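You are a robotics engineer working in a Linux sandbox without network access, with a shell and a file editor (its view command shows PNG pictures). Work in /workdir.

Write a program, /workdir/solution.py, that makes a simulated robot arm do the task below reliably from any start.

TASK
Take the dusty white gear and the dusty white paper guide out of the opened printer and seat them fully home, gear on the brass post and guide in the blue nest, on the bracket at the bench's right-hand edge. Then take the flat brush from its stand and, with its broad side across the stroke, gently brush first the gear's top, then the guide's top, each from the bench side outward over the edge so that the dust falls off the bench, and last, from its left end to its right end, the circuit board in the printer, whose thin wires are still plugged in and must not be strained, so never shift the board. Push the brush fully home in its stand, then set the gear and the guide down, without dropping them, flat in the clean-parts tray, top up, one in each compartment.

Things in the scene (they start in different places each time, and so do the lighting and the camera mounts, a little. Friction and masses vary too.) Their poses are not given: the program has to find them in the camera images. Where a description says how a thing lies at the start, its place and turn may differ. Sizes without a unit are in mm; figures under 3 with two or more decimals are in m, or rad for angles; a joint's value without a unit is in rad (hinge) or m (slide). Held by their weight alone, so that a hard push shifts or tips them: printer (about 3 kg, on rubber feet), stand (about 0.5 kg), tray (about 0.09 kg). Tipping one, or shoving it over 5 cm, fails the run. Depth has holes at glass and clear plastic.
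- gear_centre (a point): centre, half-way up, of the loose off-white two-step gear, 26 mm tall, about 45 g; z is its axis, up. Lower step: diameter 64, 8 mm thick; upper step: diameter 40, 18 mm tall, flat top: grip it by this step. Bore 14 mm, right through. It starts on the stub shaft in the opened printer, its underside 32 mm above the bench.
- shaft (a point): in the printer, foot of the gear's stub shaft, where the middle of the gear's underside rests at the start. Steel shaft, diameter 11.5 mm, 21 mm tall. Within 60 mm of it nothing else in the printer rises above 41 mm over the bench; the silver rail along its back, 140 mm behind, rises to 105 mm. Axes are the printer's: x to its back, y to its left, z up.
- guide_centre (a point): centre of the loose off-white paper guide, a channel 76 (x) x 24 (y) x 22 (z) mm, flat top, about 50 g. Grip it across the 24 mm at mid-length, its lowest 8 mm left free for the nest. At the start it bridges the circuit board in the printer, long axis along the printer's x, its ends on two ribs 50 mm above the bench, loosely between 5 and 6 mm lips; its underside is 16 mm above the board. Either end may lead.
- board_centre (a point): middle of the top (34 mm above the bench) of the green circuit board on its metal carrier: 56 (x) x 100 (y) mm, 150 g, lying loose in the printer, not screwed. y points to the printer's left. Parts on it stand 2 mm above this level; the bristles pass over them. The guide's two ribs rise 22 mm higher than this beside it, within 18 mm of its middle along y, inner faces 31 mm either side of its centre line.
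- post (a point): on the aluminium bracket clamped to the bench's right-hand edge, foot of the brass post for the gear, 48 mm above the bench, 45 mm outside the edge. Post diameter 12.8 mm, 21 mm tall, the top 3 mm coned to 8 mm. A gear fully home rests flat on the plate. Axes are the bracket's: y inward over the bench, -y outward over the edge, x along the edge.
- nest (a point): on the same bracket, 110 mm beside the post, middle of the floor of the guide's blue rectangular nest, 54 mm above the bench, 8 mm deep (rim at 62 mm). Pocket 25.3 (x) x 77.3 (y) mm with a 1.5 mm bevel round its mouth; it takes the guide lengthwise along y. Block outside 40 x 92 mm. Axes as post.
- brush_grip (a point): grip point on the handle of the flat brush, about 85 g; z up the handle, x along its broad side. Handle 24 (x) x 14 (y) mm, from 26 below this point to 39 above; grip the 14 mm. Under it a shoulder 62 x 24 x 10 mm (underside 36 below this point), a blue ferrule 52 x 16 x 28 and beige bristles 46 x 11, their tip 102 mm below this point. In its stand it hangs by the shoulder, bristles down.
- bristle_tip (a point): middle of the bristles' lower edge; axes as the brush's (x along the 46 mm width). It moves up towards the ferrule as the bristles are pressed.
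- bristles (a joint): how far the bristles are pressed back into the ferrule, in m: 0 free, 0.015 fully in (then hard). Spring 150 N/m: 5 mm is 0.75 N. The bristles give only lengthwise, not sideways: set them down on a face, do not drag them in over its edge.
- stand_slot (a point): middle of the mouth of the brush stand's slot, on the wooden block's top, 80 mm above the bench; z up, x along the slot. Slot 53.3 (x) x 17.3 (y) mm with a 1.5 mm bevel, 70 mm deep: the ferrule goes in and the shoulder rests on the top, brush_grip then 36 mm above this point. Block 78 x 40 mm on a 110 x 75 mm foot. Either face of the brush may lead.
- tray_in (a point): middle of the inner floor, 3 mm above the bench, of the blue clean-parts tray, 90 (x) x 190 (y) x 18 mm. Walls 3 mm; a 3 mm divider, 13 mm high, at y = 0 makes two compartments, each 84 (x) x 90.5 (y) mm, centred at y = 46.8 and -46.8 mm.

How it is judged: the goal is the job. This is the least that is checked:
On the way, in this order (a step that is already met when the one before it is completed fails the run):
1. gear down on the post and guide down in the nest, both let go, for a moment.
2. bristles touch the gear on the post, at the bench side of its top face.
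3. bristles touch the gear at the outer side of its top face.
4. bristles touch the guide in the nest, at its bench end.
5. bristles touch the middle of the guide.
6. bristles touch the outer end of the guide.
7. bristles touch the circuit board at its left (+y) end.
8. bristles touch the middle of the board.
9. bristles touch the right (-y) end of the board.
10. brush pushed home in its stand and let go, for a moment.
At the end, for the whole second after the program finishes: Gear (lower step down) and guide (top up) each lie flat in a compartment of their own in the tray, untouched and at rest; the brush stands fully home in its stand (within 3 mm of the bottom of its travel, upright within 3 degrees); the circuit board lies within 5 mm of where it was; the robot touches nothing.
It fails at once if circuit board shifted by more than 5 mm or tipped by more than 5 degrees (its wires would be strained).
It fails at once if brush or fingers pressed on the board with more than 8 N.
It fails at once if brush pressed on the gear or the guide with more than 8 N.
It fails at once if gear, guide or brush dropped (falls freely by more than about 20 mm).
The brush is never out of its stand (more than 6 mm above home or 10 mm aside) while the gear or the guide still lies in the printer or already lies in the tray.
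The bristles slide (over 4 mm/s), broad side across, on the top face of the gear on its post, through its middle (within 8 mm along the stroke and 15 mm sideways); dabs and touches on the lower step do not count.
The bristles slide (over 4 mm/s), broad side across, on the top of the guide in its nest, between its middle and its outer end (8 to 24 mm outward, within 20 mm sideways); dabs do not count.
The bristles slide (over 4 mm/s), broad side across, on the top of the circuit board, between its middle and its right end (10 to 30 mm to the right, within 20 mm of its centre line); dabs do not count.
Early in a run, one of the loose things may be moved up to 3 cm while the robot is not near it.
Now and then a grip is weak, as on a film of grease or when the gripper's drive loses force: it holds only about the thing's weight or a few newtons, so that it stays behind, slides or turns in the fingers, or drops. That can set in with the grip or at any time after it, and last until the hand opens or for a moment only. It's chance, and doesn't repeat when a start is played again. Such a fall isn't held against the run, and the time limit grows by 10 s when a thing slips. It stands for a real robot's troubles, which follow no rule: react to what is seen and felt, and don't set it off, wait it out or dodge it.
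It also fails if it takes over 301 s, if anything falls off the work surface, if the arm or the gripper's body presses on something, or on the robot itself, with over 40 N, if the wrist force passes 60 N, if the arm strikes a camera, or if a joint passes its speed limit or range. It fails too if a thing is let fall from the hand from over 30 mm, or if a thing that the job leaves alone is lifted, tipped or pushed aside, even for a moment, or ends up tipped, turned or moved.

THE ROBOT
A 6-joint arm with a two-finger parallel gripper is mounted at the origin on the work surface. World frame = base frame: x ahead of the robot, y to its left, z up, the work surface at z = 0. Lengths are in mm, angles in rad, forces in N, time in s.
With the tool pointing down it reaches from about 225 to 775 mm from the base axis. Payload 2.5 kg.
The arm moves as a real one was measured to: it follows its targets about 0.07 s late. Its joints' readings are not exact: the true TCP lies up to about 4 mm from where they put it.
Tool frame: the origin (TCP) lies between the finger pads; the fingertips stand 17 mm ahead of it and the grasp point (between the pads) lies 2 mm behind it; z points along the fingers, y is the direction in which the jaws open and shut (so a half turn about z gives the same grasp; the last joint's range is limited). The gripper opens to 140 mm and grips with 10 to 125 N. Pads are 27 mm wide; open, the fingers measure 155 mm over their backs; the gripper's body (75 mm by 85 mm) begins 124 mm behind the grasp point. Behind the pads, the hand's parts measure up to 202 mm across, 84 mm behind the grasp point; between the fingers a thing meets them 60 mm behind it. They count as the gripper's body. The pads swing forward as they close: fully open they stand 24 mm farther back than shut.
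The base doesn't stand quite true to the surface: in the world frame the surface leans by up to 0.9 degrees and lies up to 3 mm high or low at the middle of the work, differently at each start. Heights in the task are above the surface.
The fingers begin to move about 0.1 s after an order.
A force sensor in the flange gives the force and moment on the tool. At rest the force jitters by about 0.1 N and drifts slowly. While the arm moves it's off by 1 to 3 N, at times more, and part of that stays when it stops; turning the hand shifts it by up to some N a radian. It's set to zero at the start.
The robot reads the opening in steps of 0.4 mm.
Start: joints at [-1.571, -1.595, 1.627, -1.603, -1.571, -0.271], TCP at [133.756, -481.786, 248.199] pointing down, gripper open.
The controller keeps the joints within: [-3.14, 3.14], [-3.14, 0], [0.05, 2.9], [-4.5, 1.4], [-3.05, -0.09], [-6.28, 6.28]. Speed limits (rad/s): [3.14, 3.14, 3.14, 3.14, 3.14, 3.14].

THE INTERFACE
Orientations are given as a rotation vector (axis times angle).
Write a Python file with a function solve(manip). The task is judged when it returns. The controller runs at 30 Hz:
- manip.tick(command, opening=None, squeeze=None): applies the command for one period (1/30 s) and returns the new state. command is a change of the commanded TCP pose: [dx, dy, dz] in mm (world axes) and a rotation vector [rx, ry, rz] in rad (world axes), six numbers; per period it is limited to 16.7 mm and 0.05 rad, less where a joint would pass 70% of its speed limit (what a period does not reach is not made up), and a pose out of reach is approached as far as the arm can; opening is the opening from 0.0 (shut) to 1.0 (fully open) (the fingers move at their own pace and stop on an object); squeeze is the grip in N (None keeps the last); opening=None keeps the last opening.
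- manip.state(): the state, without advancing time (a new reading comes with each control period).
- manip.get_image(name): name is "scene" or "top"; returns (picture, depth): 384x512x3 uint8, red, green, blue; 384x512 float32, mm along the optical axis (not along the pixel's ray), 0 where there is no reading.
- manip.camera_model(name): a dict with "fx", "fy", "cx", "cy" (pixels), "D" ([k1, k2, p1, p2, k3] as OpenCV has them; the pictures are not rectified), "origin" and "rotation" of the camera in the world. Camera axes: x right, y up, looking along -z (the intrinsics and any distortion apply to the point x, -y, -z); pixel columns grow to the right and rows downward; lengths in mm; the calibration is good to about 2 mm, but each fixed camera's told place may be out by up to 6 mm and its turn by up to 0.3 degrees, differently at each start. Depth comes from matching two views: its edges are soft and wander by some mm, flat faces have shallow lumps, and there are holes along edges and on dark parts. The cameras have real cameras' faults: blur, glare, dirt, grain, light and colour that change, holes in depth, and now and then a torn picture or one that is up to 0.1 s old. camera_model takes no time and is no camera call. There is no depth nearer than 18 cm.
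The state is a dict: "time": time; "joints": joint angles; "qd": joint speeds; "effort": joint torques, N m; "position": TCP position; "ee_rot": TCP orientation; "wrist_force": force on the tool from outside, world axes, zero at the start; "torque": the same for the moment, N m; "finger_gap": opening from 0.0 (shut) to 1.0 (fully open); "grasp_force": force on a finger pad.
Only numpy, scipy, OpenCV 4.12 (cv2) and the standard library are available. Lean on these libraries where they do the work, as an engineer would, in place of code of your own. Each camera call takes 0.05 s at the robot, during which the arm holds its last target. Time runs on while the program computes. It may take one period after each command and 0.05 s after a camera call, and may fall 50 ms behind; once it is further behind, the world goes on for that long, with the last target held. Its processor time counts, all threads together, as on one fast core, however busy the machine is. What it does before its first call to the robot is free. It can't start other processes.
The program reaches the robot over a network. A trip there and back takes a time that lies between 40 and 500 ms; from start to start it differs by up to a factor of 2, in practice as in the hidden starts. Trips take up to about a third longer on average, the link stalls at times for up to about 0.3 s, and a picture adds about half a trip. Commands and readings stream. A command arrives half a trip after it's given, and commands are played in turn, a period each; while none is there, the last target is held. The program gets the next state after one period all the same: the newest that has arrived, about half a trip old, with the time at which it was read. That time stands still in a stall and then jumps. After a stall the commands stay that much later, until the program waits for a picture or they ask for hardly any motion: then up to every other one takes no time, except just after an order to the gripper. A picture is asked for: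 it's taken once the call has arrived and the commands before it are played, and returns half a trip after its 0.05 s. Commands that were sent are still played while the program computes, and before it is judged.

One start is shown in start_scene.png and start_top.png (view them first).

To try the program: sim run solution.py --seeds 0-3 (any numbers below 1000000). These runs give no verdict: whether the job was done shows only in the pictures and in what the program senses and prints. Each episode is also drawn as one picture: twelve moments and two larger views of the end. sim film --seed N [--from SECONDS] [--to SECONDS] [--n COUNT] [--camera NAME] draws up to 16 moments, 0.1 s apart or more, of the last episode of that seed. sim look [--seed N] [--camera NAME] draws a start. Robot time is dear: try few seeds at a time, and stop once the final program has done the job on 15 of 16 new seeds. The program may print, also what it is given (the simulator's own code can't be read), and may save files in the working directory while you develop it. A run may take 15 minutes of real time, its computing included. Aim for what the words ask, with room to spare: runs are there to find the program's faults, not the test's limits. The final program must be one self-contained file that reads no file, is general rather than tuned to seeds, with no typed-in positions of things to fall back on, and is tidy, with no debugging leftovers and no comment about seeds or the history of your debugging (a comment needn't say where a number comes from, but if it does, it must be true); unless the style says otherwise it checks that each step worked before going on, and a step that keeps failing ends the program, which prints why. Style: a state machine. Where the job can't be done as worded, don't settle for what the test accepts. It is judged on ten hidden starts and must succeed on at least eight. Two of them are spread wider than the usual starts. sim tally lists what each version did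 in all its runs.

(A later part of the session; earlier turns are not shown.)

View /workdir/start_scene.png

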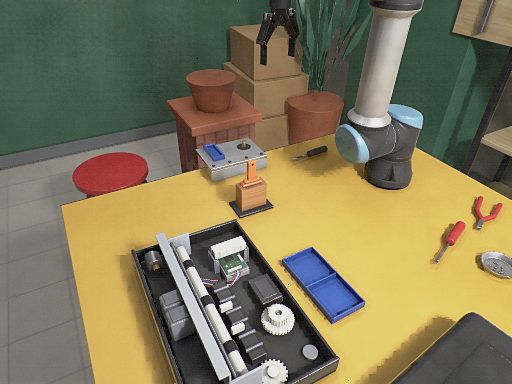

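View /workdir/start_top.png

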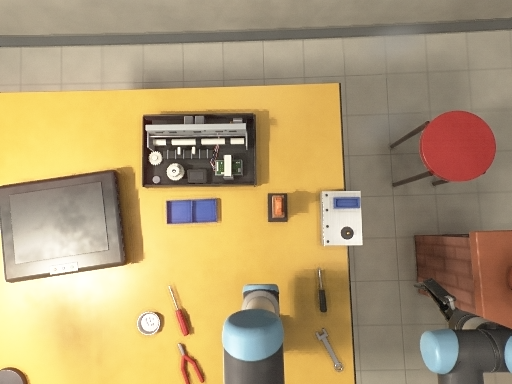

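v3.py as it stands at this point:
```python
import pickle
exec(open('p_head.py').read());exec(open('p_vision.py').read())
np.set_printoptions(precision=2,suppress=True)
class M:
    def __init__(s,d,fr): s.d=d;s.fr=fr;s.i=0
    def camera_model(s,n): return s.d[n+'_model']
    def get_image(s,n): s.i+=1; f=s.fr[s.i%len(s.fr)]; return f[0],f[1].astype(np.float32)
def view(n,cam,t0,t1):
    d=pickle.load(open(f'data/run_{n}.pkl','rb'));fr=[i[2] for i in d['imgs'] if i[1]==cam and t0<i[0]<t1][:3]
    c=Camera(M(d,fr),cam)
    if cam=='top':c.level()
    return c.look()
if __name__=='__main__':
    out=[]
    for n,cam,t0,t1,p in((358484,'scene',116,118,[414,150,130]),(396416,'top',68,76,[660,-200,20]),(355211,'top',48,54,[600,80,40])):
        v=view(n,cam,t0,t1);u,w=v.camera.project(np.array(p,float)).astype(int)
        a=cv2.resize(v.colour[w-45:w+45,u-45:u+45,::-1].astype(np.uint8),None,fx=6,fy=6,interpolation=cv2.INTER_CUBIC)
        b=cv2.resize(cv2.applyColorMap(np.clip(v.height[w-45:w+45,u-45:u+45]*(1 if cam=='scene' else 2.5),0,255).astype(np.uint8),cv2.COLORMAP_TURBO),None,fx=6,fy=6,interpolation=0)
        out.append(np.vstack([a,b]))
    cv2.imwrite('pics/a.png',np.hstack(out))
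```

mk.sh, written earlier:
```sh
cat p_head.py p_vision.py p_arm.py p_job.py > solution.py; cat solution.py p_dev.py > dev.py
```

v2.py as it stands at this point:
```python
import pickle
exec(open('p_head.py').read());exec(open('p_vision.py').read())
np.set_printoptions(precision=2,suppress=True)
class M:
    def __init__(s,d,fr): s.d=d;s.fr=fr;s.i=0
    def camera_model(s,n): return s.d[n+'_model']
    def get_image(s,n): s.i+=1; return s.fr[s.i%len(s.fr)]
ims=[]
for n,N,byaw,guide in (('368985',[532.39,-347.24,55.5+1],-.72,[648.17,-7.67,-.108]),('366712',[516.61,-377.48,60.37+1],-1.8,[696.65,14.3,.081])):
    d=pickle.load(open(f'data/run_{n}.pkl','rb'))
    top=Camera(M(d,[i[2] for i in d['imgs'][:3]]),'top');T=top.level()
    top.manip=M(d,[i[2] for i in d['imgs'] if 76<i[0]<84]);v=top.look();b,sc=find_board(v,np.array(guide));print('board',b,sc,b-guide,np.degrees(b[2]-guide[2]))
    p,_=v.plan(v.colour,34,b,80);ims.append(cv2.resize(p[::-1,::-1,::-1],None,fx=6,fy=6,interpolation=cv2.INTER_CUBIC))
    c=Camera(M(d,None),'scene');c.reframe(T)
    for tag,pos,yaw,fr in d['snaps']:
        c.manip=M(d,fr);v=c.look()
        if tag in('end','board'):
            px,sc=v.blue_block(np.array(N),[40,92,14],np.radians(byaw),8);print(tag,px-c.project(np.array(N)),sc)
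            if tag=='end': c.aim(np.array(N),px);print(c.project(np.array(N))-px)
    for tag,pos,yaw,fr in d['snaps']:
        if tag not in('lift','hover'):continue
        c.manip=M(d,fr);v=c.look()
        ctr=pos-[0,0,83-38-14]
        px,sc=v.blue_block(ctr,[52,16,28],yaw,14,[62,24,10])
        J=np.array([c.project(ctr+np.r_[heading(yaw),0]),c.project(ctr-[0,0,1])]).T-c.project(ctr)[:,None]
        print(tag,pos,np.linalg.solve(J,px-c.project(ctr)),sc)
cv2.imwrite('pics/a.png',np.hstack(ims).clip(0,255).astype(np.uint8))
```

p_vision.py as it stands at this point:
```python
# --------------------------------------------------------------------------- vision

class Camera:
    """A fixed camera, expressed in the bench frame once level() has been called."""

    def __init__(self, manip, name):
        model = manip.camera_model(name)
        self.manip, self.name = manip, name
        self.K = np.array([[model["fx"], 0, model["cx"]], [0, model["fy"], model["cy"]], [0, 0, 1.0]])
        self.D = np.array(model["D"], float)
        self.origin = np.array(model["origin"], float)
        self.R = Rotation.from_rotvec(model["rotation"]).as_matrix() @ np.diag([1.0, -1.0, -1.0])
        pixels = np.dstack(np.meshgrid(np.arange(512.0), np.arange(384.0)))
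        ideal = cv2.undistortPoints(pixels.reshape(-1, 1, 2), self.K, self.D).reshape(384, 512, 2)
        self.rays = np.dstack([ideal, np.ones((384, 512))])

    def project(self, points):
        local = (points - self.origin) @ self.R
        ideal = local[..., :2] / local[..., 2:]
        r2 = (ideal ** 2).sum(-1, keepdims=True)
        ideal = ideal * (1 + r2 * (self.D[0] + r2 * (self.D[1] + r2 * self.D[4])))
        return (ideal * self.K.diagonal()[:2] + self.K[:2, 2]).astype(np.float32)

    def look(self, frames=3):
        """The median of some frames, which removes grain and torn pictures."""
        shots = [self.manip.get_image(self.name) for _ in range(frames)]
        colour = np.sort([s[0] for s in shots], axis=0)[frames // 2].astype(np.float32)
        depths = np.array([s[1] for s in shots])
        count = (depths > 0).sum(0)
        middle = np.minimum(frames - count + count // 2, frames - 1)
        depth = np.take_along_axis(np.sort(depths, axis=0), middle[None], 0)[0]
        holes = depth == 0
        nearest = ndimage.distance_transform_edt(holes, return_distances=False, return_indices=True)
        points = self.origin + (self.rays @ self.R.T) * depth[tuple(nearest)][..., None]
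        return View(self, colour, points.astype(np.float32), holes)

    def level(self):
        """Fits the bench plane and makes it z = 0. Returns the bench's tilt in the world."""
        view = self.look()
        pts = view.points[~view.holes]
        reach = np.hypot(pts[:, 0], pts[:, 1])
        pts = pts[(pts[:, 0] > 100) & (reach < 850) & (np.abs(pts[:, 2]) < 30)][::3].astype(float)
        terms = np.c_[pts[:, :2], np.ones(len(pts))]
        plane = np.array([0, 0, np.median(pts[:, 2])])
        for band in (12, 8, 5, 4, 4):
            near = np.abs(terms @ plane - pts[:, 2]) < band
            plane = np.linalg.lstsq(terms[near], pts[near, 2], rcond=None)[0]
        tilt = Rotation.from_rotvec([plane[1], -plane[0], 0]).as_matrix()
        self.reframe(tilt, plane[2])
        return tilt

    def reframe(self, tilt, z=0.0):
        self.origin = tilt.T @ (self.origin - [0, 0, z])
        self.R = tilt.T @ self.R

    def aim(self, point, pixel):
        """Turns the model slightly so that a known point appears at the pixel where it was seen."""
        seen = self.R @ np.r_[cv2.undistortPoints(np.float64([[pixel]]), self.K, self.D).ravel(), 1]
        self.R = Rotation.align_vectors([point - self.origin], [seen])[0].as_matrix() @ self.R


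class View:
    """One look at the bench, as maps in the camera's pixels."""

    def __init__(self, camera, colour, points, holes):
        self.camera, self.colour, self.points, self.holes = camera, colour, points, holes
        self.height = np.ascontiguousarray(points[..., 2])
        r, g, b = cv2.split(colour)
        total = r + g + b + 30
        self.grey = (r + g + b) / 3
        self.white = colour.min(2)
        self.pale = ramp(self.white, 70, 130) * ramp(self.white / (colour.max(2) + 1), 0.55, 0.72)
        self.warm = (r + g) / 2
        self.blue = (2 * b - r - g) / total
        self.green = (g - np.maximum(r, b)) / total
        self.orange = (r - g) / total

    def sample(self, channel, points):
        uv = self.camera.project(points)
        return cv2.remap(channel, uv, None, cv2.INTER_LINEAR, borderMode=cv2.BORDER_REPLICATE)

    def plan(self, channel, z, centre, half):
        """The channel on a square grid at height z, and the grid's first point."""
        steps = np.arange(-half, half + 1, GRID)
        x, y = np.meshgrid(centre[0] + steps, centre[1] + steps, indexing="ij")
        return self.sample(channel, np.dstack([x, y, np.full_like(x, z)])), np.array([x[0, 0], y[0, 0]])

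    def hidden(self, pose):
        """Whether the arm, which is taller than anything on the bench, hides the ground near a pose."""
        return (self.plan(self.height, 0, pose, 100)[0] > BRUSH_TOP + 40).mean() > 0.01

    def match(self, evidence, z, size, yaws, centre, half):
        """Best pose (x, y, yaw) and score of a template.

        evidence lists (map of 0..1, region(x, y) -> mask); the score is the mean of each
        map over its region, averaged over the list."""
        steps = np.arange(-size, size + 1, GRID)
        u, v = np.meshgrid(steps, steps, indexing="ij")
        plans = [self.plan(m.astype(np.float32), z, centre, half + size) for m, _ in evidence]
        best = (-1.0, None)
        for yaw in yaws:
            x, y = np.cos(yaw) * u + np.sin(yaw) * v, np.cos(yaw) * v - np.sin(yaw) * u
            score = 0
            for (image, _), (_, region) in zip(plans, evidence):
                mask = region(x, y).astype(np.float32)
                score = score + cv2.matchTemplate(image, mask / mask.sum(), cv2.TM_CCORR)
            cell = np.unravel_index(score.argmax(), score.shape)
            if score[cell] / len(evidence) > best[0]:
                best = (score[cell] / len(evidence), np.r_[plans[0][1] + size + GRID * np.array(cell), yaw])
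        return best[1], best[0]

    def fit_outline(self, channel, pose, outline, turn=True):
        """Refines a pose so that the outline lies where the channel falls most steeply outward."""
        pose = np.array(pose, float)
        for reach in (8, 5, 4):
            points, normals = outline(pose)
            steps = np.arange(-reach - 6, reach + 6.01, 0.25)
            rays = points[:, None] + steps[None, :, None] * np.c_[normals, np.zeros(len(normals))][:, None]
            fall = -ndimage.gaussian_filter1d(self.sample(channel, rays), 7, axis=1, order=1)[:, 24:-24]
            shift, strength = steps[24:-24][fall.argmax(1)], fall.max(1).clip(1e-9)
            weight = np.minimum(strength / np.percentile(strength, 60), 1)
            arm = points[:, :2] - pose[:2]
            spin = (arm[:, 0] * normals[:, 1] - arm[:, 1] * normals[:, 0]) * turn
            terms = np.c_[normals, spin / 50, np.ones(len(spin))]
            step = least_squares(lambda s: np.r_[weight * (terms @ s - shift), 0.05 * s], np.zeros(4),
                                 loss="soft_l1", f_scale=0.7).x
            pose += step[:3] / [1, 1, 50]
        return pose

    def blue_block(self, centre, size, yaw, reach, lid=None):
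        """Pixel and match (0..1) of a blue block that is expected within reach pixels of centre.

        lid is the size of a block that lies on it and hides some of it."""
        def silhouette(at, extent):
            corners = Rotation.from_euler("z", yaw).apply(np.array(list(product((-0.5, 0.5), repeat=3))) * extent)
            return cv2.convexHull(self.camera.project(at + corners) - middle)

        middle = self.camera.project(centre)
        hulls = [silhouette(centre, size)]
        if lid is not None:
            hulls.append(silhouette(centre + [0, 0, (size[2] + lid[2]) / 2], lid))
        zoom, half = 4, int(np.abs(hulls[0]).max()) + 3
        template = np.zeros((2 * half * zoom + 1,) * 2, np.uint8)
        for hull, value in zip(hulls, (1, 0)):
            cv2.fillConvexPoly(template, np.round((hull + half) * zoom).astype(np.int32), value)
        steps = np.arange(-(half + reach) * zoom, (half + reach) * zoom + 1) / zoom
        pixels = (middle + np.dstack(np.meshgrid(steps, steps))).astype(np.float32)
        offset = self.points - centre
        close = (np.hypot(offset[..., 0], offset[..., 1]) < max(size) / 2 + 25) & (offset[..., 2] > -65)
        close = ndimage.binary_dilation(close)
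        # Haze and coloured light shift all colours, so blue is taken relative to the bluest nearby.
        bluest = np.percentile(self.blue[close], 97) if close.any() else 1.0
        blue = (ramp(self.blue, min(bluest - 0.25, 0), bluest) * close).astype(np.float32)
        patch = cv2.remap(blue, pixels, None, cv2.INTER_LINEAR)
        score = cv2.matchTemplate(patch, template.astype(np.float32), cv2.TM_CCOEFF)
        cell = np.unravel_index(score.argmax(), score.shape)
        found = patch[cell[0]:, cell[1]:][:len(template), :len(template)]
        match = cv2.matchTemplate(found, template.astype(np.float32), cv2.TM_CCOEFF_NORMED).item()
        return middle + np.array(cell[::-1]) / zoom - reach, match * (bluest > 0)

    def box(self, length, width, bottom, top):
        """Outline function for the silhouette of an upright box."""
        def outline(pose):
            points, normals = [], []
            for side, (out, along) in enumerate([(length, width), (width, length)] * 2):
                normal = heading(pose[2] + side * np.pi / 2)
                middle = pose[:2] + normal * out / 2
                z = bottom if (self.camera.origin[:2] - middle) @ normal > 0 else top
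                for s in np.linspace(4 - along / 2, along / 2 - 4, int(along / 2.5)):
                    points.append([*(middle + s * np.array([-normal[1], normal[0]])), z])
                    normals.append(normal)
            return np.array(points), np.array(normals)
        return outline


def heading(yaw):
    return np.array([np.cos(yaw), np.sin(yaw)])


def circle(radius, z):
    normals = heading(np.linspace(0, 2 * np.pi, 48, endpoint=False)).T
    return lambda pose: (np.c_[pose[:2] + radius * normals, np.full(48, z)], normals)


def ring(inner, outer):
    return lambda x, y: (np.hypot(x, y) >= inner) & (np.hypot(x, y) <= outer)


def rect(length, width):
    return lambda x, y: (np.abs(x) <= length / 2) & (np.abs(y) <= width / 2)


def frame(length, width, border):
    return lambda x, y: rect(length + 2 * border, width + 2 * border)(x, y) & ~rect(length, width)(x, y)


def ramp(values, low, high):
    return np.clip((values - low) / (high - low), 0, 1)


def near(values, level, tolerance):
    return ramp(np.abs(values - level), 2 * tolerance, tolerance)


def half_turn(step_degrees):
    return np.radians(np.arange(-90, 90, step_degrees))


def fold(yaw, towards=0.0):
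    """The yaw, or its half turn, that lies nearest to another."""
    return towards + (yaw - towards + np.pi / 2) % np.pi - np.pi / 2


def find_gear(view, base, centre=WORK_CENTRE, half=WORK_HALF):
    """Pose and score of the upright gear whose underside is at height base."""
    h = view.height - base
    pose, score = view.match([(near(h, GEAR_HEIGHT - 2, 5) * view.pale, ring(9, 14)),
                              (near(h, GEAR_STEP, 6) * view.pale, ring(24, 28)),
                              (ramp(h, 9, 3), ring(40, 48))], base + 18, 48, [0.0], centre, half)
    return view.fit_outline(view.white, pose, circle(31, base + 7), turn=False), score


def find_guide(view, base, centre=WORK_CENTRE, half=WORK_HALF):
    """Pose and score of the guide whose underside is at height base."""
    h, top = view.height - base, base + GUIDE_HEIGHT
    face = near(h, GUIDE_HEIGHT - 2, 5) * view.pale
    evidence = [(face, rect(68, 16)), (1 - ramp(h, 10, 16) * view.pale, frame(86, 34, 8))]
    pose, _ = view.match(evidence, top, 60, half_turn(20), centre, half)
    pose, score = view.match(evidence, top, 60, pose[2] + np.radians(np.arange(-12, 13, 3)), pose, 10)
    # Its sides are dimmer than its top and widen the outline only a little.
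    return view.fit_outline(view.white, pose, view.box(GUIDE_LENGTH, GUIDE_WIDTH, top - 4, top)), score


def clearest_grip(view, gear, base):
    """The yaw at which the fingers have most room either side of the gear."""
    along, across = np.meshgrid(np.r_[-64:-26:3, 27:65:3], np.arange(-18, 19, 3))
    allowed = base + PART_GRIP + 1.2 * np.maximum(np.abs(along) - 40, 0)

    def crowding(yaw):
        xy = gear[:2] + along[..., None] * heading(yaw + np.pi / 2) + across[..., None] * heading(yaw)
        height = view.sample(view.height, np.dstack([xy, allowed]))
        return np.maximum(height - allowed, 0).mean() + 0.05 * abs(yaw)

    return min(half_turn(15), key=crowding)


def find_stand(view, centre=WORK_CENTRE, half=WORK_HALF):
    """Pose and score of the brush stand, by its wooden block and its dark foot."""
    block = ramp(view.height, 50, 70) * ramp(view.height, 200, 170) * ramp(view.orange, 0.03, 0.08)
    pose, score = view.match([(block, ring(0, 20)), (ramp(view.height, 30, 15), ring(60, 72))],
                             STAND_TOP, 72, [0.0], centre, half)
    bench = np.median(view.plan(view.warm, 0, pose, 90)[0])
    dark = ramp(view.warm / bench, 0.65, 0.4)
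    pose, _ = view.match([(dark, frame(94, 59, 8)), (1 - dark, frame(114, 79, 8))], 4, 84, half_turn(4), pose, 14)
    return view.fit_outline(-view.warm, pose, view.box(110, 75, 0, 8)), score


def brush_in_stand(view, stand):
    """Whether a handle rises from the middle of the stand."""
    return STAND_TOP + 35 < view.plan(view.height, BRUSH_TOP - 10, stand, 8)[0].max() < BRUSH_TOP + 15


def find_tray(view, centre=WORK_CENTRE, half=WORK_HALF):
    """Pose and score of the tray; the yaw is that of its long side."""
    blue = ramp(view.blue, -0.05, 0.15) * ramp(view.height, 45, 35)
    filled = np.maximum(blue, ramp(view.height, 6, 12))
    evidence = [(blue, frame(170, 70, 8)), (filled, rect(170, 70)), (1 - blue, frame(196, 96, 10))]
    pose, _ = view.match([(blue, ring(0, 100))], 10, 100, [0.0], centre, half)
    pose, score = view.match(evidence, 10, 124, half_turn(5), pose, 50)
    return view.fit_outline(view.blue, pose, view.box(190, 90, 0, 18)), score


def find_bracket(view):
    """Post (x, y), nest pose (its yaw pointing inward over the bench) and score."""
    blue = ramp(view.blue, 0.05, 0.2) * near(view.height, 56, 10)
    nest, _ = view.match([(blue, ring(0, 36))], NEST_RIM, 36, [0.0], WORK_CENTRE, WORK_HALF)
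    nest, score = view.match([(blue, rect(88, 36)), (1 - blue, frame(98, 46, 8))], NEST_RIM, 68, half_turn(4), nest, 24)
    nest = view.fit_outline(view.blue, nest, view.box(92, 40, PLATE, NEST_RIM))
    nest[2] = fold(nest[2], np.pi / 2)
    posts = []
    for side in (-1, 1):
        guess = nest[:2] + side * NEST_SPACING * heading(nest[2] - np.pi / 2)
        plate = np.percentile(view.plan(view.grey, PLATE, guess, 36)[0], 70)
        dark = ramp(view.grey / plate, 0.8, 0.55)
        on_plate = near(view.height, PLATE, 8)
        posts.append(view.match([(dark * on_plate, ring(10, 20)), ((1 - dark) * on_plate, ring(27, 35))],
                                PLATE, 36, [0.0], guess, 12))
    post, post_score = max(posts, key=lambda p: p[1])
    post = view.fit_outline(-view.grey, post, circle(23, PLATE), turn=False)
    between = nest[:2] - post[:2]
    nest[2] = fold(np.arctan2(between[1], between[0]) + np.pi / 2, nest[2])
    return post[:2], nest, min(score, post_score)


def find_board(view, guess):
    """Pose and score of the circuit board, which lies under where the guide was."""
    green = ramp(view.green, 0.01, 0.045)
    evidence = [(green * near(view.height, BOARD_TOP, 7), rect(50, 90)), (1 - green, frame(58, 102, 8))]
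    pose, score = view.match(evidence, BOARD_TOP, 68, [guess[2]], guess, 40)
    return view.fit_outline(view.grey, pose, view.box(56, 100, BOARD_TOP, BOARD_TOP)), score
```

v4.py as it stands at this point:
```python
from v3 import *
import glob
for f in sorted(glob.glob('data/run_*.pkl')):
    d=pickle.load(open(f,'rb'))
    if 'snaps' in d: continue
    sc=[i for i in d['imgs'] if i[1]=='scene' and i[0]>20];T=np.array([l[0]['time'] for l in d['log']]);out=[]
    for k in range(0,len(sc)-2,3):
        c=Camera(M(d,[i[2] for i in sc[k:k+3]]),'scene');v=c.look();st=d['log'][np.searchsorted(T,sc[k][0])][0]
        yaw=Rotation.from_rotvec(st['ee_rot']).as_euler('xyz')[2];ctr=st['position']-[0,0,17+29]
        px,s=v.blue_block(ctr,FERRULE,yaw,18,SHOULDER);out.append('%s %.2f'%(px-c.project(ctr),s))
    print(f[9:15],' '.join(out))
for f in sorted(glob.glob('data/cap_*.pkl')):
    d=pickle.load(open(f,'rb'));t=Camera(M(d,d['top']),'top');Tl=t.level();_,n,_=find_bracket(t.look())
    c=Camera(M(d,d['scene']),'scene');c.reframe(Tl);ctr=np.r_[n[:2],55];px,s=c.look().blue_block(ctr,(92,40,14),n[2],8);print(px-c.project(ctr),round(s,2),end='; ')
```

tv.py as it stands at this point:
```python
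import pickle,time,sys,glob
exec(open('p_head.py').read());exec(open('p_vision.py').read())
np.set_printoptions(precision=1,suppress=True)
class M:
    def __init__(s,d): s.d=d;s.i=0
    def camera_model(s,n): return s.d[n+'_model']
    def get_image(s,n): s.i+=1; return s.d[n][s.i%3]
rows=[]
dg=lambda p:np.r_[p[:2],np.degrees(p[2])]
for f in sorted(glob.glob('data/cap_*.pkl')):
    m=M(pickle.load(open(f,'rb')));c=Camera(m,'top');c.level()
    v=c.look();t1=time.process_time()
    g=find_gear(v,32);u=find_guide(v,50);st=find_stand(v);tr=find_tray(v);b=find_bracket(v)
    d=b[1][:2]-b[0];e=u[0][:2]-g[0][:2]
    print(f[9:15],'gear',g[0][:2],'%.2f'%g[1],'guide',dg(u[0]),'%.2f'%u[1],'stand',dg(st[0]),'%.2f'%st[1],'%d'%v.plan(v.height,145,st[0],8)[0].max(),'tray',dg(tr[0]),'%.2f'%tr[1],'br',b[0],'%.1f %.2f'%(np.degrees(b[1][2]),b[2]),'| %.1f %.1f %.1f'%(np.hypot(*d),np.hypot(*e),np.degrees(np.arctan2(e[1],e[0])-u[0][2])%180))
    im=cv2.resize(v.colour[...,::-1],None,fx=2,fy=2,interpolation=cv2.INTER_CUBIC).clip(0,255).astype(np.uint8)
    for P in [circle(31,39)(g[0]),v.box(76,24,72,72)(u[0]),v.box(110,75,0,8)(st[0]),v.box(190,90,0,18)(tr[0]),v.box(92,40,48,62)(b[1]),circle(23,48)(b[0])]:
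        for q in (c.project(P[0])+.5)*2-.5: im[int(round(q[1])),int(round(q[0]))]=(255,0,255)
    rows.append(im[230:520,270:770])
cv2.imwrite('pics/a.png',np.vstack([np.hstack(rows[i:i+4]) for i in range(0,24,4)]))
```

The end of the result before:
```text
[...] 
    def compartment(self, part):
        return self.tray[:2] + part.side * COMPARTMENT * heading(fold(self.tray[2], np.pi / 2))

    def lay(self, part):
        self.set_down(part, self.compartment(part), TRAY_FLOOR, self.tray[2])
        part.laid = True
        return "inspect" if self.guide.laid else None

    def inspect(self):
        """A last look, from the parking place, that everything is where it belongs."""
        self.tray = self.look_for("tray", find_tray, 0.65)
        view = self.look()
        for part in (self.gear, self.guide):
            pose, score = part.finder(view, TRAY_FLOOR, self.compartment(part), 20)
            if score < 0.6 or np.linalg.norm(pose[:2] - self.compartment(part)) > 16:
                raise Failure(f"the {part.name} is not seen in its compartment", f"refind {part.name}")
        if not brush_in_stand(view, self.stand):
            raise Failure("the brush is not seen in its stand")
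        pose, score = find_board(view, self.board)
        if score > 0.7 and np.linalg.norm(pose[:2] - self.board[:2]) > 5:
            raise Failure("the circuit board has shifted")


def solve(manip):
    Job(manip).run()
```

```bash
cd /workdir; python3 - <<'E'
def rep(s,a,b):
    assert s.count(a)==1,(s.count(a),a)
    return s.replace(a,b)
s=open('p_vision.py').read()
s=rep(s,"            near = np.abs(terms @ plane - pts[:, 2]) < band\n            plane = np.linalg.lstsq(terms[near], pts[near, 2]","            on_bench = np.abs(terms @ plane - pts[:, 2]) < band\n            plane = np.linalg.lstsq(terms[on_bench], pts[on_bench, 2]")
s=rep(s,"* ramp(view.orange, 0.03, 0.08)","* (0.65 + 0.35 * ramp(view.orange, 0.03, 0.08))")
s=s.replace("def find_stand(view, centre=WORK_CENTRE, half=WORK_HALF)","def find_stand(view)").replace("STAND_TOP, 72, [0.0], centre, half)","STAND_TOP, 72, [0.0], WORK_CENTRE, WORK_HALF)")
s=s.replace("def find_tray(view, centre=WORK_CENTRE, half=WORK_HALF)","def find_tray(view)").replace("10, 100, [0.0], centre, half)","10, 100, [0.0], WORK_CENTRE, WORK_HALF)")
open('p_vision.py','w').write(s)
E
cat > tv2.py <<'E'
from v3 import *
import glob
from multiprocessing import Pool
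def res(v):
    g=find_gear(v,32);u=find_guide(v,50);st=find_stand(v);tr=find_tray(v);b=find_bracket(v)
    return np.array([g[0][:2],u[0][:2],st[0][:2],tr[0][:2],b[0]]),np.array([g[1],u[1],st[1],tr[1],b[2]]),np.array([u[0][2],st[0][2],tr[0][2]])
V={'veil':lambda c:c*.6+100,'dim':lambda c:c*.55,'warm':lambda c:c*[1.1,.95,.75],'cool':lambda c:c*[.8,.95,1.15],'over':lambda c:c*1.45}
def one(f):
    d=pickle.load(open(f,'rb'));c=Camera(M(d,d['top']),'top');c.level();v=c.look();p0,s0,y0=res(v);o={}
    for k,fn in V.items():
        p,s,y=res(View(c,fn(v.colour).clip(0,255).astype(np.float32),v.points,v.holes));o[k]=(np.linalg.norm(p-p0,axis=1),s,np.degrees(abs(fold(y-y0))))
    return o
if __name__=='__main__':
    R=Pool(4).map(one,sorted(glob.glob('data/cap_*.pkl')))
    for k in V:
        e=np.array([r[k][0] for r in R]);s=np.array([r[k][1] for r in R]);print(k,'maxerr',e.max(0),'n>2',(e>2).sum(0),'minscore',s.min(0),'n<.75',(s<.75).sum(0),'yaw',np.array([r[k][2] for r in R]).max(0))
E
OMP_NUM_THREADS=1 python3 tv2.py
```

```text
veil maxerr [ 0.04  0.   26.19  2.38  0.05] n>2 [0 0 2 1 0] minscore [0.94 0.97 0.86 0.72 0.66] n<.75 [0 0 0 1 8] yaw [ 0.   89.13  0.26]
dim maxerr [0.03 0.03 0.   0.12 0.04] n>2 [0 0 0 0 0] minscore [0.59 0.74 0.96 0.84 0.91] n<.75 [6 1 0 0 0] yaw [0.06 0.01 0.04]
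warm maxerr [ 0.09  0.08  0.24 71.8   0.07] n>2 [0 0 0 1 0] minscore [0.45 0.53 0.98 0.51 0.7 ] n<.75 [12  8  0  4  2] yaw [ 0.12  0.11 87.4 ]
cool maxerr [  0.16   0.06   0.02 961.86 128.53] n>2 [ 0  0  0 19  4] minscore [0.88 0.96 0.83 0.55 0.33] n<.75 [ 0  0  0 17 13] yaw [ 0.18  0.02 89.92]
over maxerr [ 0.4   1.1  29.67  1.93  0.32] n>2 [0 0 1 0 0] minscore [0.93 0.97 0.86 0.83 0.71] n<.75 [0 0 0 0 1] yaw [ 1.3  82.79  0.46]
```

```bash
cd /workdir; python3 - <<'E'
def rep(s,a,b):
    assert s.count(a)==1,(s.count(a),a)
    return s.replace(a,b)
s=open('p_vision.py').read()
s=rep(s,'''        self.camera, self.colour, self.points, self.holes = camera, colour, points, holes
        self.height = np.ascontiguousarray(points[..., 2])
''','''        self.camera, self.points, self.holes = camera, points, holes
        self.height = np.ascontiguousarray(points[..., 2])
        # White balance: the lightest things at this height, the plate and the plastic parts, are neutral.
        on_bench = np.abs(points[..., :2] - WORK_CENTRE).max(2) < WORK_HALF
        raised = colour[on_bench & (np.abs(self.height - 58) < 20) & (points[..., 0] > 250)]
        lightest = raised[raised.min(1) >= np.percentile(raised.min(1), 80)].mean(0)
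        colour = colour * (200 / lightest)
''')
s=rep(s,'''    def hidden(''','''    def darkness(self, channel, z, centre, half):
        """1 where the channel is dark compared with the surroundings of a point."""
        low, high = np.percentile(self.plan(channel, z, centre, half)[0], [5, 70])
        return ramp((channel - low) / max(high - low, 10), 0.55, 0.25)

    def hidden(''')
s=rep(s,'''    bench = np.median(view.plan(view.warm, 0, pose, 90)[0])
    dark = ramp(view.warm / bench, 0.65, 0.4)
''','''    dark = view.darkness(view.warm, 0, pose, 90)
''')
s=rep(s,'''        plate = np.percentile(view.plan(view.grey, PLATE, guess, 36)[0], 70)
        dark = ramp(view.grey / plate, 0.8, 0.55)
''','''        dark = view.darkness(view.grey, PLATE, guess, 36)
''')
s=rep(s,"ramp(view.blue, 0.05, 0.2) * near","ramp(view.blue, 0.05, 0.15) * near")
s=rep(s,"ramp(view.blue, -0.05, 0.15) * ramp(view.height, 45, 35)","ramp(view.blue, 0, 0.1) * ramp(view.height, 45, 35) * ramp(view.height, -25, -15)")
open('p_vision.py','w').write(s)
E
sed -i 's/fn(v.colour)/fn(np.median([x[0] for x in d["top"]],0))/; s/o={}/o={"base":(np.zeros(5),s0,np.zeros(3))}/; s/for k in V:$/for k in R[0]:/' tv2.py; OMP_NUM_THREADS=1 python3 tv2.py; python3 v4.py; sed -i 's/v.colour\[...,::-1\]/v.grey[...,None].repeat(3,2)/' tv.py; python3 tv.py | cut -c1-200 | head -30
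```

```text
base maxerr [0. 0. 0. 0. 0.] n>2 [0 0 0 0 0] minscore [0.9  0.97 0.96 0.92 0.87] n<.75 [0 0 0 0 0] yaw [0. 0. 0.]
veil maxerr [0.07 0.05 0.02 2.5  0.04] n>2 [0 0 0 1 0] minscore [0.94 0.97 0.86 0.88 0.93] n<.75 [0 0 0 0 0] yaw [0.03 0.02 0.25]
dim maxerr [0. 0. 0. 0. 0.] n>2 [0 0 0 0 0] minscore [0.9  0.97 0.96 0.92 0.87] n<.75 [0 0 0 0 0] yaw [0. 0. 0.]
warm maxerr [0.1  0.14 0.22 0.13 0.06] n>2 [0 0 0 0 0] minscore [0.9  0.97 0.97 0.92 0.89] n<.75 [0 0 0 0 0] yaw [0.1  0.11 0.03]
cool maxerr [  0.11   0.26   0.01 382.74   0.06] n>2 [0 0 0 2 0] minscore [0.9  0.97 0.96 0.8  0.76] n<.75 [0 0 0 0 0] yaw [ 0.26  0.01 84.89]
over maxerr [0.39 1.11 2.66 1.87 0.35] n>2 [0 0 1 0 0] minscore [0.91 0.97 0.86 0.85 0.91] n<.75 [0 0 0 0 0] yaw [1.3  0.22 0.45]
358484 [-0.75  8.25] 0.77 [-1.    8.25] 0.75 [0.   1.25] 0.76 [-0.75  0.5 ] 0.95 [-0.75  0.5 ] 0.96 [-0.5  1. ] 0.95 [0.   1.25] 0.75
363126 [3.75 0.  ] 0.81 [2.25 0.25] 0.95 [2.25 0.5 ] 0.95 [2.75 0.5 ] 0.96 [3.75 0.  ] 0.85
372331 [-0.25 -1.25] 0.95 [ 0.   -1.25] 0.94 [ 0.  -1.5] 0.96 [-0.25 -1.5 ] 0.96 [ 0.   -1.25] 0.96
373155 [ 3.5 -1. ] 0.94 [ 2.75 -0.25] 0.95 [ 3.   -0.25] 0.93 [ 3.5  -1.25] 0.87 [ 3.25 -1.  ] 0.94
[2.75 1.75] 0.93; [2.75 3.75] 0.93; [-1.25  1.75] 0.93; [0.75 1.75] 0.94; [1.75 2.75] 0.94; [-1.25  1.  ] 0.94; [-2.  0.] 0.92; [-1.5   0.25] 0.91; [2.25 0.5 ] 0.93; [-1.25 -1.5 ] 0.93; [-0.25  3.  ] 0.94; [2.5  1.75] 0.93; [0.75 0.5 ] 0.94; [-0.25 -1.5 ] 0.94; [-1.25  2.25] 0.85; [2.   0.25] 0.91; [2.5 0. ] 0.92; [-3.5  0. ] 0.93; [-0.25 -0.25] 0.92; [-2.5   2.75] 0.93; [ 1.5  -1.75] 0.93; [ 1.5  -3.75] 0.93; [ 0.5 -1.5] 0.93; [-0.75 -0.75] 0.93; 339277 gear [526.2 302.4] 0.94 guide [531.5 101.7  -2.6] 0.99 stand [ 395.  -239.6   19. ] 1.00 155 tray [369.6 236.2  85.9] 0.99 br [ 507.6 -380.3] 92.8 0.88 | 109.3 200.8 94.2
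350037 gear [667.4 186.2] 0.92 guide [676.2 -14.3  -2.9] 0.97 stand [413.5 317.8  18. ] 1.00 154 tray [474.5 -62.5 -91.3] 0.98 br [ 517.9 -277.9] 88.0 0.88 | 109.3 200.8 95.4
350780 gear [596.8 348.6] 0.95 guide [594.8 147.4  -4.8] 0.99 stand [361.9 234.   14. ] 0.96 153 tray [ 515.8 -152.5  -90. ] 0.98 br [ 463. -376.] 89.7 0.97 | 108.5 201.2 94.2
355211 gear [624.2 271.8] 0.94 guide [621.5  71.7  -4.8] 0.98 stand [ 455.2 -146.1    4.1] 0.99 151 tray [459.4 120.  -85.7] 0.98 br [ 439.9 -374.4] 92.6 0.92 | 107.5 200.1 94.1
356162 gear [614.1 317.3] 0.94 guide [612.4 114.9  -4.9] 0.99 stand [454.6 234.1   1.9] 1.00 155 tray [422.  -37.5  85.5] 0.99 br [ 497.3 -281.7] 90.4 0.91 | 108.5 202.4 94.4
358484 gear [566.4 222.4] 0.94 guide [568.7  23.4  -3.8] 0.99 stand [413.9 155.9  16.8] 0.99 151 tray [ 409.8 -149.4  -87.1] 0.97 br [ 444. -367.] 87.9 0.95 | 106.9 199.0 94.4
361457 gear [571.9 242.5] 0.97 guide [576.9  41.1  -1.9] 1.00 stand [419.3 200.5  17.9] 1.00 155 tray [412.4 -83.8  85.3] 0.99 br [ 433.6 -372.3] 86.9 0.91 | 108.5 201.5 93.3
361518 gear [677.7 174.9] 0.92 guide [694.  -24.3   1. ] 0.99 stand [364.9 271.4 -19. ] 1.00 154 tray [511.1 -72.9 -91.1] 0.98 br [ 393.4 -365.1] 86.8 0.93 | 109.1 199.8 93.7
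363126 gear [640.6 100.7] 0.94 guide [660.5 -97.3   1.3] 0.99 stand [460.6 225.4   1.2] 1.00 152 tray [ 465.3 -134.1  -90.4] 0.98 br [ 440.7 -377.9] 92.4 0.91 | 111.1 199.0 94.4
363293 gear [581.9 198.8] 0.92 guide [580.1  -2.3  -4.8] 0.99 stand [381.8 290.9  20.8] 1.00 152 tray [418.7 -82.5  86.3] 0.97 br [ 512.5 -294.1] 88.8 0.96 | 109.0 201.0 94.3
364950 gear [512.2 288.3] 0.95 guide [521.3  88.5  -1. ] 0.99 stand [ 451.3 -135.1   -4.1] 0.99 154 tray [372.4 210.7 -91. ] 0.99 br [ 419.  -337.9] 89.8 0.93 | 108.0 200.0 93.7
367252 gear [621.  308.9] 0.90 guide [620.5 108.3  -4.5] 0.98 stand [419.  -35.2 -11.3] 0.98 151 tray [466.8 271.1 -87.1] 0.92 br [ 453.9 -381.3] 89.7 0.88 | 109.2 200.7 94.4
372331 gear [610.  174.2] 0.95 guide [627.  -26.1  -0.2] 0.98 stand [ 464.3 -177.3   -9.2] 1.00 154 tray [383.9 298.9  86.8] 0.98 br [ 481.6 -377. ] 87.3 0.92 | 108.9 200.9 95.0
373155 gear [608.3 285.9] 0.95 guide [618.6  86.1  -0.7] 0.99 stand [443.9 278.5 -19.8] 1.00 153 tray [443.2 -96.3 -89.6] 0.98 br [ 499.5 -337.9] 88.9 0.91 | 106.7 200.0 93.7
373675 gear [604.9 298.9] 0.96 guide [635.7 100.6   5. ] 0.99 stand [ 525.6 -136.4   17.5] 1.00 156 tray [324.8 329.9 -91.5] 0.99 br [ 331. -339.] 89.2 0.88 | 107.4 200.6 93.9
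374096 gear [635.2 307.5] 0.96 guide [633.9 107.3  -5.2] 0.99 stand [ 366.1 -222.1   21.1] 0.99 153 tray [399.6 178.3 -90.2] 0.97 br [ 450.6 -371.4] 93.6 0.93 | 109.0 200.2 94.8
374191 gear [698.8 183.8] 0.95 guide [724.5 -15.9   1.1] 0.99 stand [343.7 283.2   1.8] 1.00 152 tray [471.2 -79.6 -85.5] 0.97 br [ 436.8 -373.9] 91.2 0.98 | 108.2 201.4 96.3
385048 gear [664.  234.8] 0.94 guide [675.3  33.3  -1.2] 0.99 stand [489.1 183.5 -13.5] 1.00 153 tray [448.9 -52.5 -90.5] 0.98 br [ 449.3 -366.6] 87.4 0.87 | 110.8 201.8 94.4
389622 gear [572.7 292.4] 0.90 guide [598.8  92.8   2.1] 0.99 stand [ 394.7 -167.2   -4.9] 1.00 156 tray [417.  177.1 -92.1] 0.94 br [ 325.2 -352.4] 91.5 0.97 | 110.0 201.4 95.4
390796 gear [598.  169.4] 0.94 guide [621.1 -30.6   0.9] 0.99 stand [ 433.1 -126.6  -12.1] 1.00 152 tray [432.5 343.6 -86.3] 0.98 br [ 449.6 -376.8] 93.6 0.90 | 108.3 201.4 95.7
396416 gear [631.3 347.6] 0.95 guide [637.4 147.3  -1.3] 0.99 stand [542.1 -73.8   4.7] 0.99 152 tray [477.2 230.3 -89.4] 0.99 br [ 374.7 -358.2] 90.3 0.96 | 108.2 200.4 93.1
399591 gear [596.7 342.9] 0.96 guide [596.1 142.9  -4.3] 1.00 stand [ 439.8 -107.4    5. ] 0.99 154 tray [386.7 253.1  85.4] 0.97 br [ 504.7 -270.7] 87.7 0.96 | 110.1 199.9 94.2
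400843 gear [560.8 215.8] 0.94 guide [561.6  15.4  -4.8] 0.98 stand [377.3 225.9   4.5] 1.00 153 tray [ 404.2 -151.6  -86.1] 0.98 br [ 412.  -377.8] 93.6 0.89 | 111.4 200.3 95.1
401602 gear [599.2 308.5] 0.93 guide [610.7 107.2   0.7] 0.99 stand [ 433.7 -196.1   16.7] 1.00 154 tray [394.2 257.4 -89.6] 0.99 br [ 358.8 -367.1] 89.4 0.91 | 111.0 201.6 92.6
```

```bash
cd /workdir; sed -i 's/ramp(view.blue, 0, 0.1) \* ramp(view.height, 45, 35)/ramp(view.blue, 0.03, 0.13) * ramp(view.height, 32, 24)/' p_vision.py; OMP_NUM_THREADS=1 python3 tv2.py; sh mk.sh; awk 'length>120' solution.py; time sim run solution.py --seeds 100-107
```

```text
base maxerr [0. 0. 0. 0. 0.] n>2 [0 0 0 0 0] minscore [0.9  0.97 0.96 0.9  0.87] n<.75 [0 0 0 0 0] yaw [0. 0. 0.]
veil maxerr [0.07 0.05 0.02 2.47 0.04] n>2 [0 0 0 1 0] minscore [0.94 0.97 0.86 0.82 0.93] n<.75 [0 0 0 0 0] yaw [0.03 0.02 0.25]
dim maxerr [0. 0. 0. 0. 0.] n>2 [0 0 0 0 0] minscore [0.9  0.97 0.96 0.9  0.87] n<.75 [0 0 0 0 0] yaw [0. 0. 0.]
warm maxerr [0.1  0.14 0.22 0.13 0.06] n>2 [0 0 0 0 0] minscore [0.9  0.97 0.97 0.9  0.89] n<.75 [0 0 0 0 0] yaw [0.1  0.11 0.03]
cool maxerr [0.11 0.26 0.01 0.15 0.06] n>2 [0 0 0 0 0] minscore [0.9  0.97 0.96 0.91 0.76] n<.75 [0 0 0 0 0] yaw [0.26 0.01 0.02]
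over maxerr [0.39 1.11 2.66 1.87 0.35] n>2 [0 0 1 0 0] minscore [0.91 0.97 0.86 0.81 0.91] n<.75 [0 0 0 0 0] yaw [1.3  0.22 0.45]
seed 100: ran (169.55 s, 2.96 s of it while the program computed)
  peaks (forces smoothed over 0.04 s; joint_speed as a share of its limit): {'wrist_N': 15.57, 'joint_speed': 0.44}
  printed:
    Done after 166.9 s.
seed 101: ran (196.15 s, 3.57 s of it while the program computed)
  peaks (forces smoothed over 0.04 s; joint_speed as a share of its limit): {'wrist_N': 20.57, 'joint_speed': 0.51}
  printed:
    105.2 s, brush: the brush has slid 7 mm down and 1 mm aside in the fingers
    176.3 s: the grip feels weak, gripping again
    Done after 193.3 s.
seed 102: ran (169.57 s, 3.45 s of it while the program computed)
  peaks (forces smoothed over 0.04 s; joint_speed as a share of its limit): {'wrist_N': 18.99, 'joint_speed': 0.48}
  printed:
    Done after 166.8 s.
seed 103: ran (186.41 s, 3.26 s of it while the program computed)
  peaks (forces smoothed over 0.04 s; joint_speed as a share of its limit): {'wrist_N': 19.41, 'joint_speed': 0.44}
  printed:
    Done after 183.6 s.
seed 104: ran (180.27 s, 2.99 s of it while the program computed)
  peaks (forces smoothed over 0.04 s; joint_speed as a share of its limit): {'wrist_N': 19.13, 'joint_speed': 0.51}
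  printed:
    61.9 s: the grip feels weak, gripping again
    Done after 177.2 s.
seed 105: ran (175.24 s, 2.53 s of it while the program computed)
  peaks (forces smoothed over 0.04 s; joint_speed as a share of its limit): {'wrist_N': 16.34, 'joint_speed': 0.52}
  printed:
    Done after 172.7 s.
seed 106: ran (182.07 s, 2.55 s of it while the program computed)
  peaks (forces smoothed over 0.04 s; joint_speed as a share of its limit): {'wrist_N': 24.19, 'joint_speed': 0.5}
  printed:
    Done after 179.5 s.
seed 107: ran (185.97 s, 2.42 s of it while the program computed)
  peaks (forces smoothed over 0.04 s; joint_speed as a share of its limit): {'wrist_N': 21.56, 'joint_speed': 0.51}
  printed:
    41.9 s: the grip feels weak, gripping again
    Done after 183.1 s.
seed 100 drawn, picture: /workdir/pics/film_71_100.png
seed 101 drawn, picture: /workdir/pics/film_71_101.png
seed 102 drawn, picture: /workdir/pics/film_71_102.png
seed 103 drawn, picture: /workdir/pics/film_71_103.png
seed 104 drawn, picture: /workdir/pics/film_71_104.png
seed 105 drawn, picture: /workdir/pics/film_71_105.png
seed 106 drawn, picture: /workdir/pics/film_71_106.png
seed 107 drawn, picture: /workdir/pics/film_71_107.png
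8 run

real	15m57.543s
user	0m0.020s
sys	0m0.024s
```

```bash
cd /workdir; sim run solution.py --seeds 108-115 | grep -v drawn; sim tally | tail -4; python3 - <<'E'
import cv2,glob,numpy as np
T=[];S=[]
for s in range(100,116):
    im=cv2.imread(glob.glob(f'/workdir/pics/film_*_{s}.png')[-1])
    t=cv2.resize(im[790:1010,150:450],None,fx=1.6,fy=1.6,interpolation=cv2.INTER_CUBIC);cv2.putText(t,str(s),(5,25),0,.8,(0,0,255),2);T.append(t)
    t=cv2.resize(im[810:1110,700:1100],None,fx=1.2,fy=1.2,interpolation=cv2.INTER_CUBIC);cv2.putText(t,str(s),(5,25),0,.8,(0,0,255),2);S.append(t)
for n,L in(('a',T),('b',S)): cv2.imwrite(f'/workdir/pics/{n}.png',np.vstack([np.hstack(L[i:i+4]) for i in range(0,16,4)]))
E
```

View /workdir/pics/b.png

```text
seed 108: ran (199.91 s, 3.63 s of it while the program computed)
  peaks (forces smoothed over 0.04 s; joint_speed as a share of its limit): {'wrist_N': 24.59, 'joint_speed': 0.5}
  printed:
    88.7 s, take brush: it slipped out of the fingers
    Done after 197.1 s.
seed 109: ran (184.27 s, 3.97 s of it while the program computed)
  peaks (forces smoothed over 0.04 s; joint_speed as a share of its limit): {'wrist_N': 17.29, 'joint_speed': 0.52}
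  printed:
    Done after 181.1 s.
seed 110: ran (175.99 s, 3.75 s of it while the program computed)
  peaks (forces smoothed over 0.04 s; joint_speed as a share of its limit): {'wrist_N': 21.94, 'joint_speed': 0.51}
  printed:
    39.9 s: the grip feels weak, gripping again
    Done after 173.2 s.
seed 111: ran (211.85 s, 3.68 s of it while the program computed)
  peaks (forces smoothed over 0.04 s; joint_speed as a share of its limit): {'wrist_N': 18.75, 'joint_speed': 0.5}
  printed:
    59.7 s: the grip feels weak, gripping again
    91.3 s, brush: the grip on the brush has gone weak
    Done after 208.7 s.
seed 112: ran (180.23 s, 2.94 s of it while the program computed)
  peaks (forces smoothed over 0.04 s; joint_speed as a share of its limit): {'wrist_N': 17.95, 'joint_speed': 0.45}
  printed:
    148.3 s: the grip feels weak, gripping again
    Done after 177.7 s.
seed 113: ran (176.75 s, 3.98 s of it while the program computed)
  peaks (forces smoothed over 0.04 s; joint_speed as a share of its limit): {'wrist_N': 19.34, 'joint_speed': 0.45}
  printed:
    158.7 s: the grip feels weak, gripping again
    Done after 174.0 s.
seed 114: ran (189.18 s, 3.54 s of it while the program computed)
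  peaks (forces smoothed over 0.04 s; joint_speed as a share of its limit): {'wrist_N': 18.63, 'joint_speed': 0.46}
  printed:
    89.6 s: the grip feels weak, gripping again
    Done after 186.4 s.
seed 115: ran (173.24 s, 2.35 s of it while the program computed)
  peaks (forces smoothed over 0.04 s; joint_speed as a share of its limit): {'wrist_N': 21.47, 'joint_speed': 0.5}
  printed:
    Done after 170.4 s.
8 run
version 11, inj.py: 4 runs, on seeds 12-13,15-16; peak wrist force 30 N, highest fall 64 mm, largest shift of a thing to be left alone 0 mm
version 12, dev.py: 8 runs, on seeds 17-24; peak wrist force 20 N, highest fall 0 mm, largest shift of a thing to be left alone 0 mm
version 13, inj.py: 4 runs, on seeds 12,20,22,25; peak wrist force 20 N, highest fall 0 mm, largest shift of a thing to be left alone 0 mm
version 14, solution.py as it stands: 16 runs, on seeds 100-115; peak wrist force 25 N, highest fall 0 mm, largest shift of a thing to be left alone 0 mm
```

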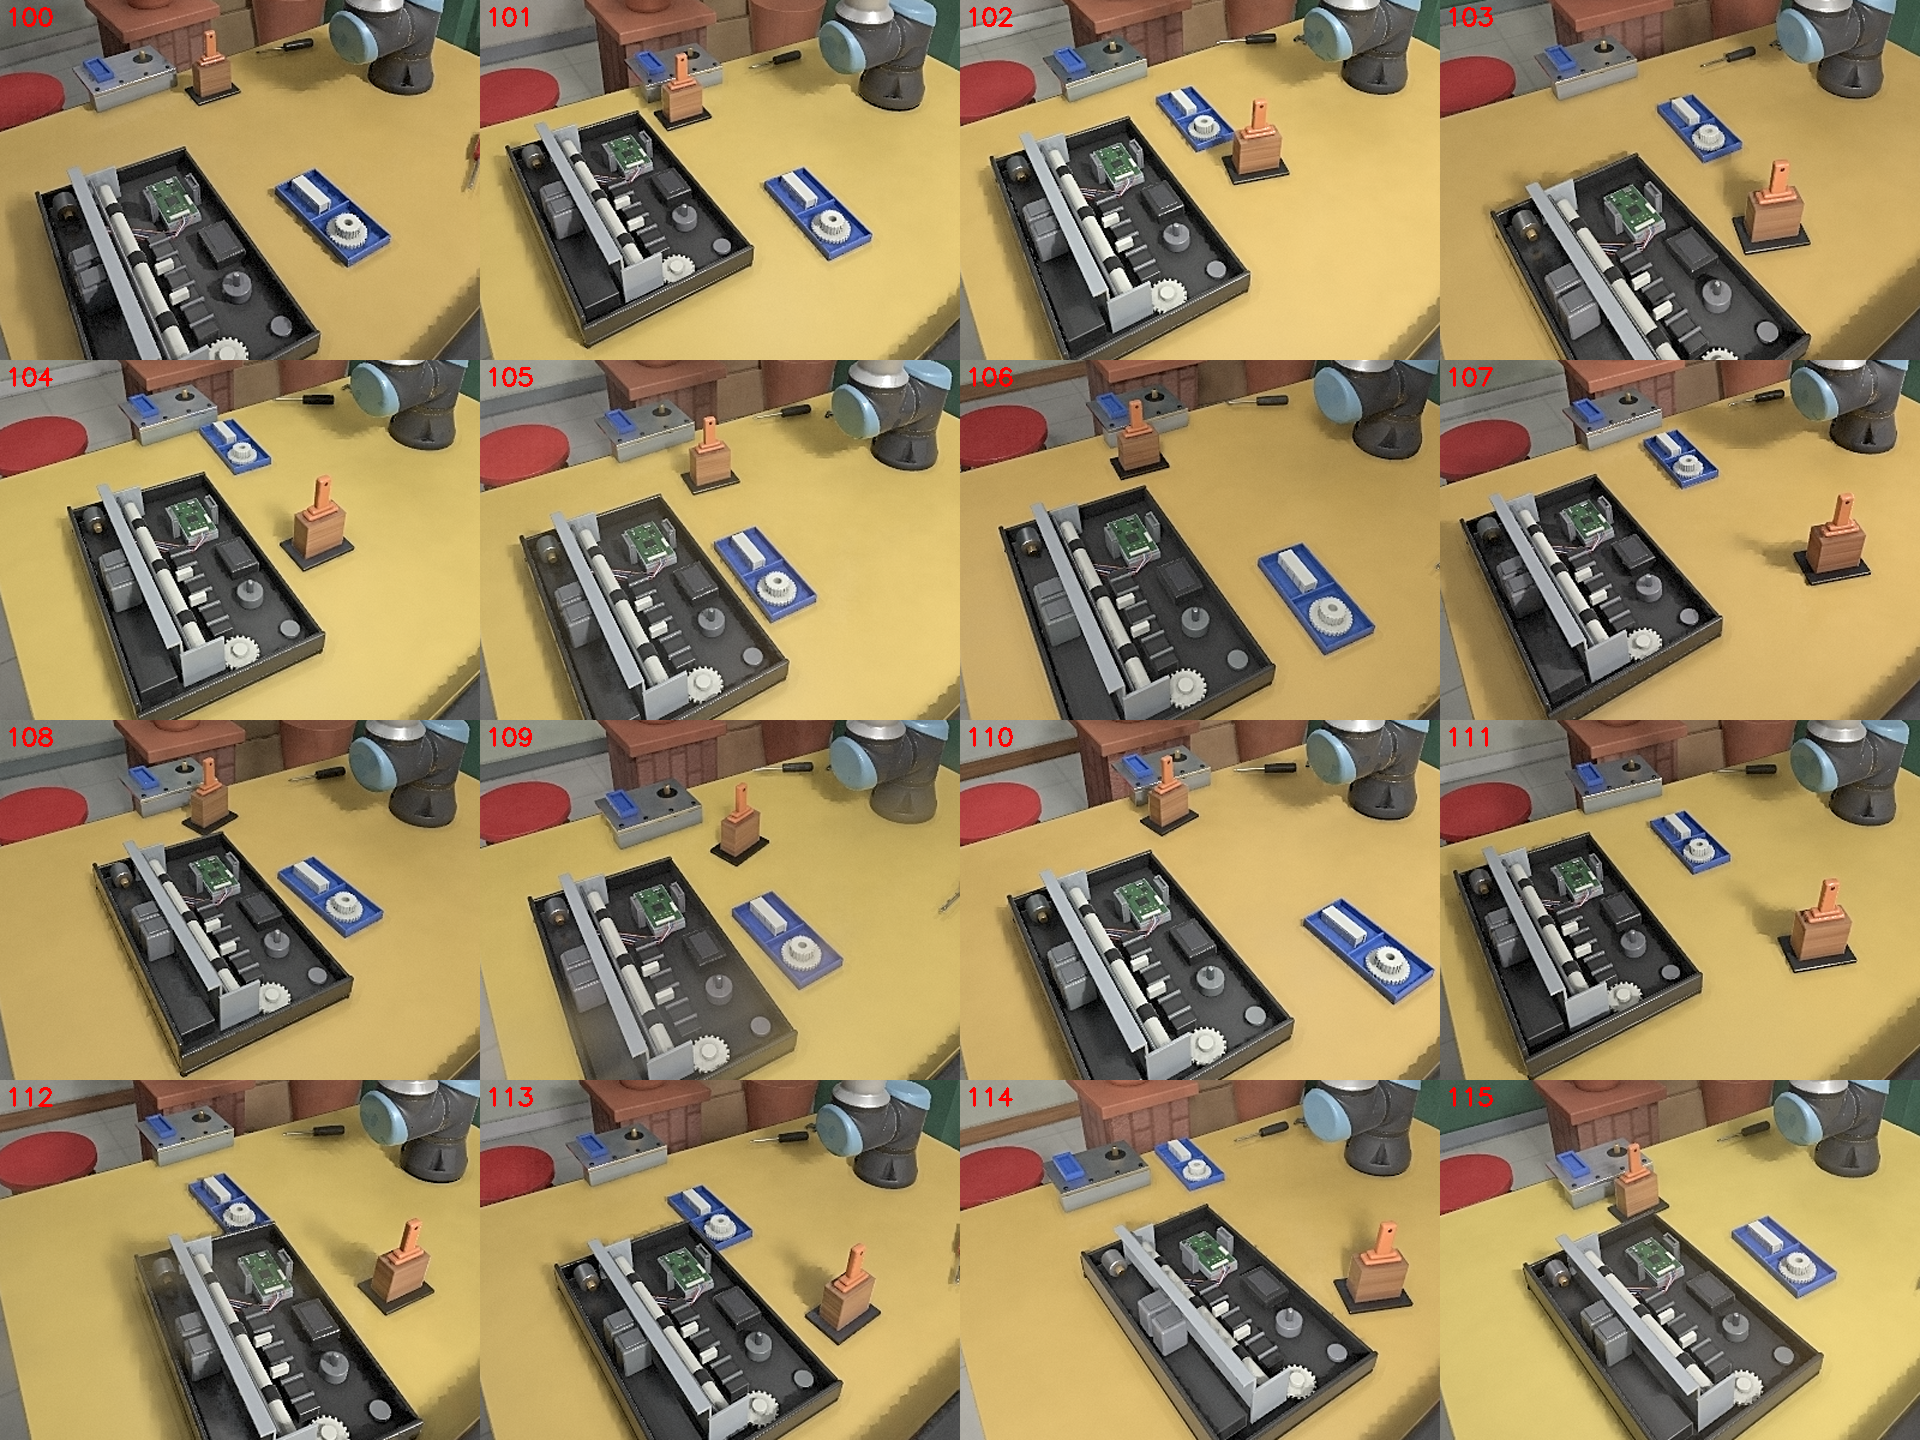

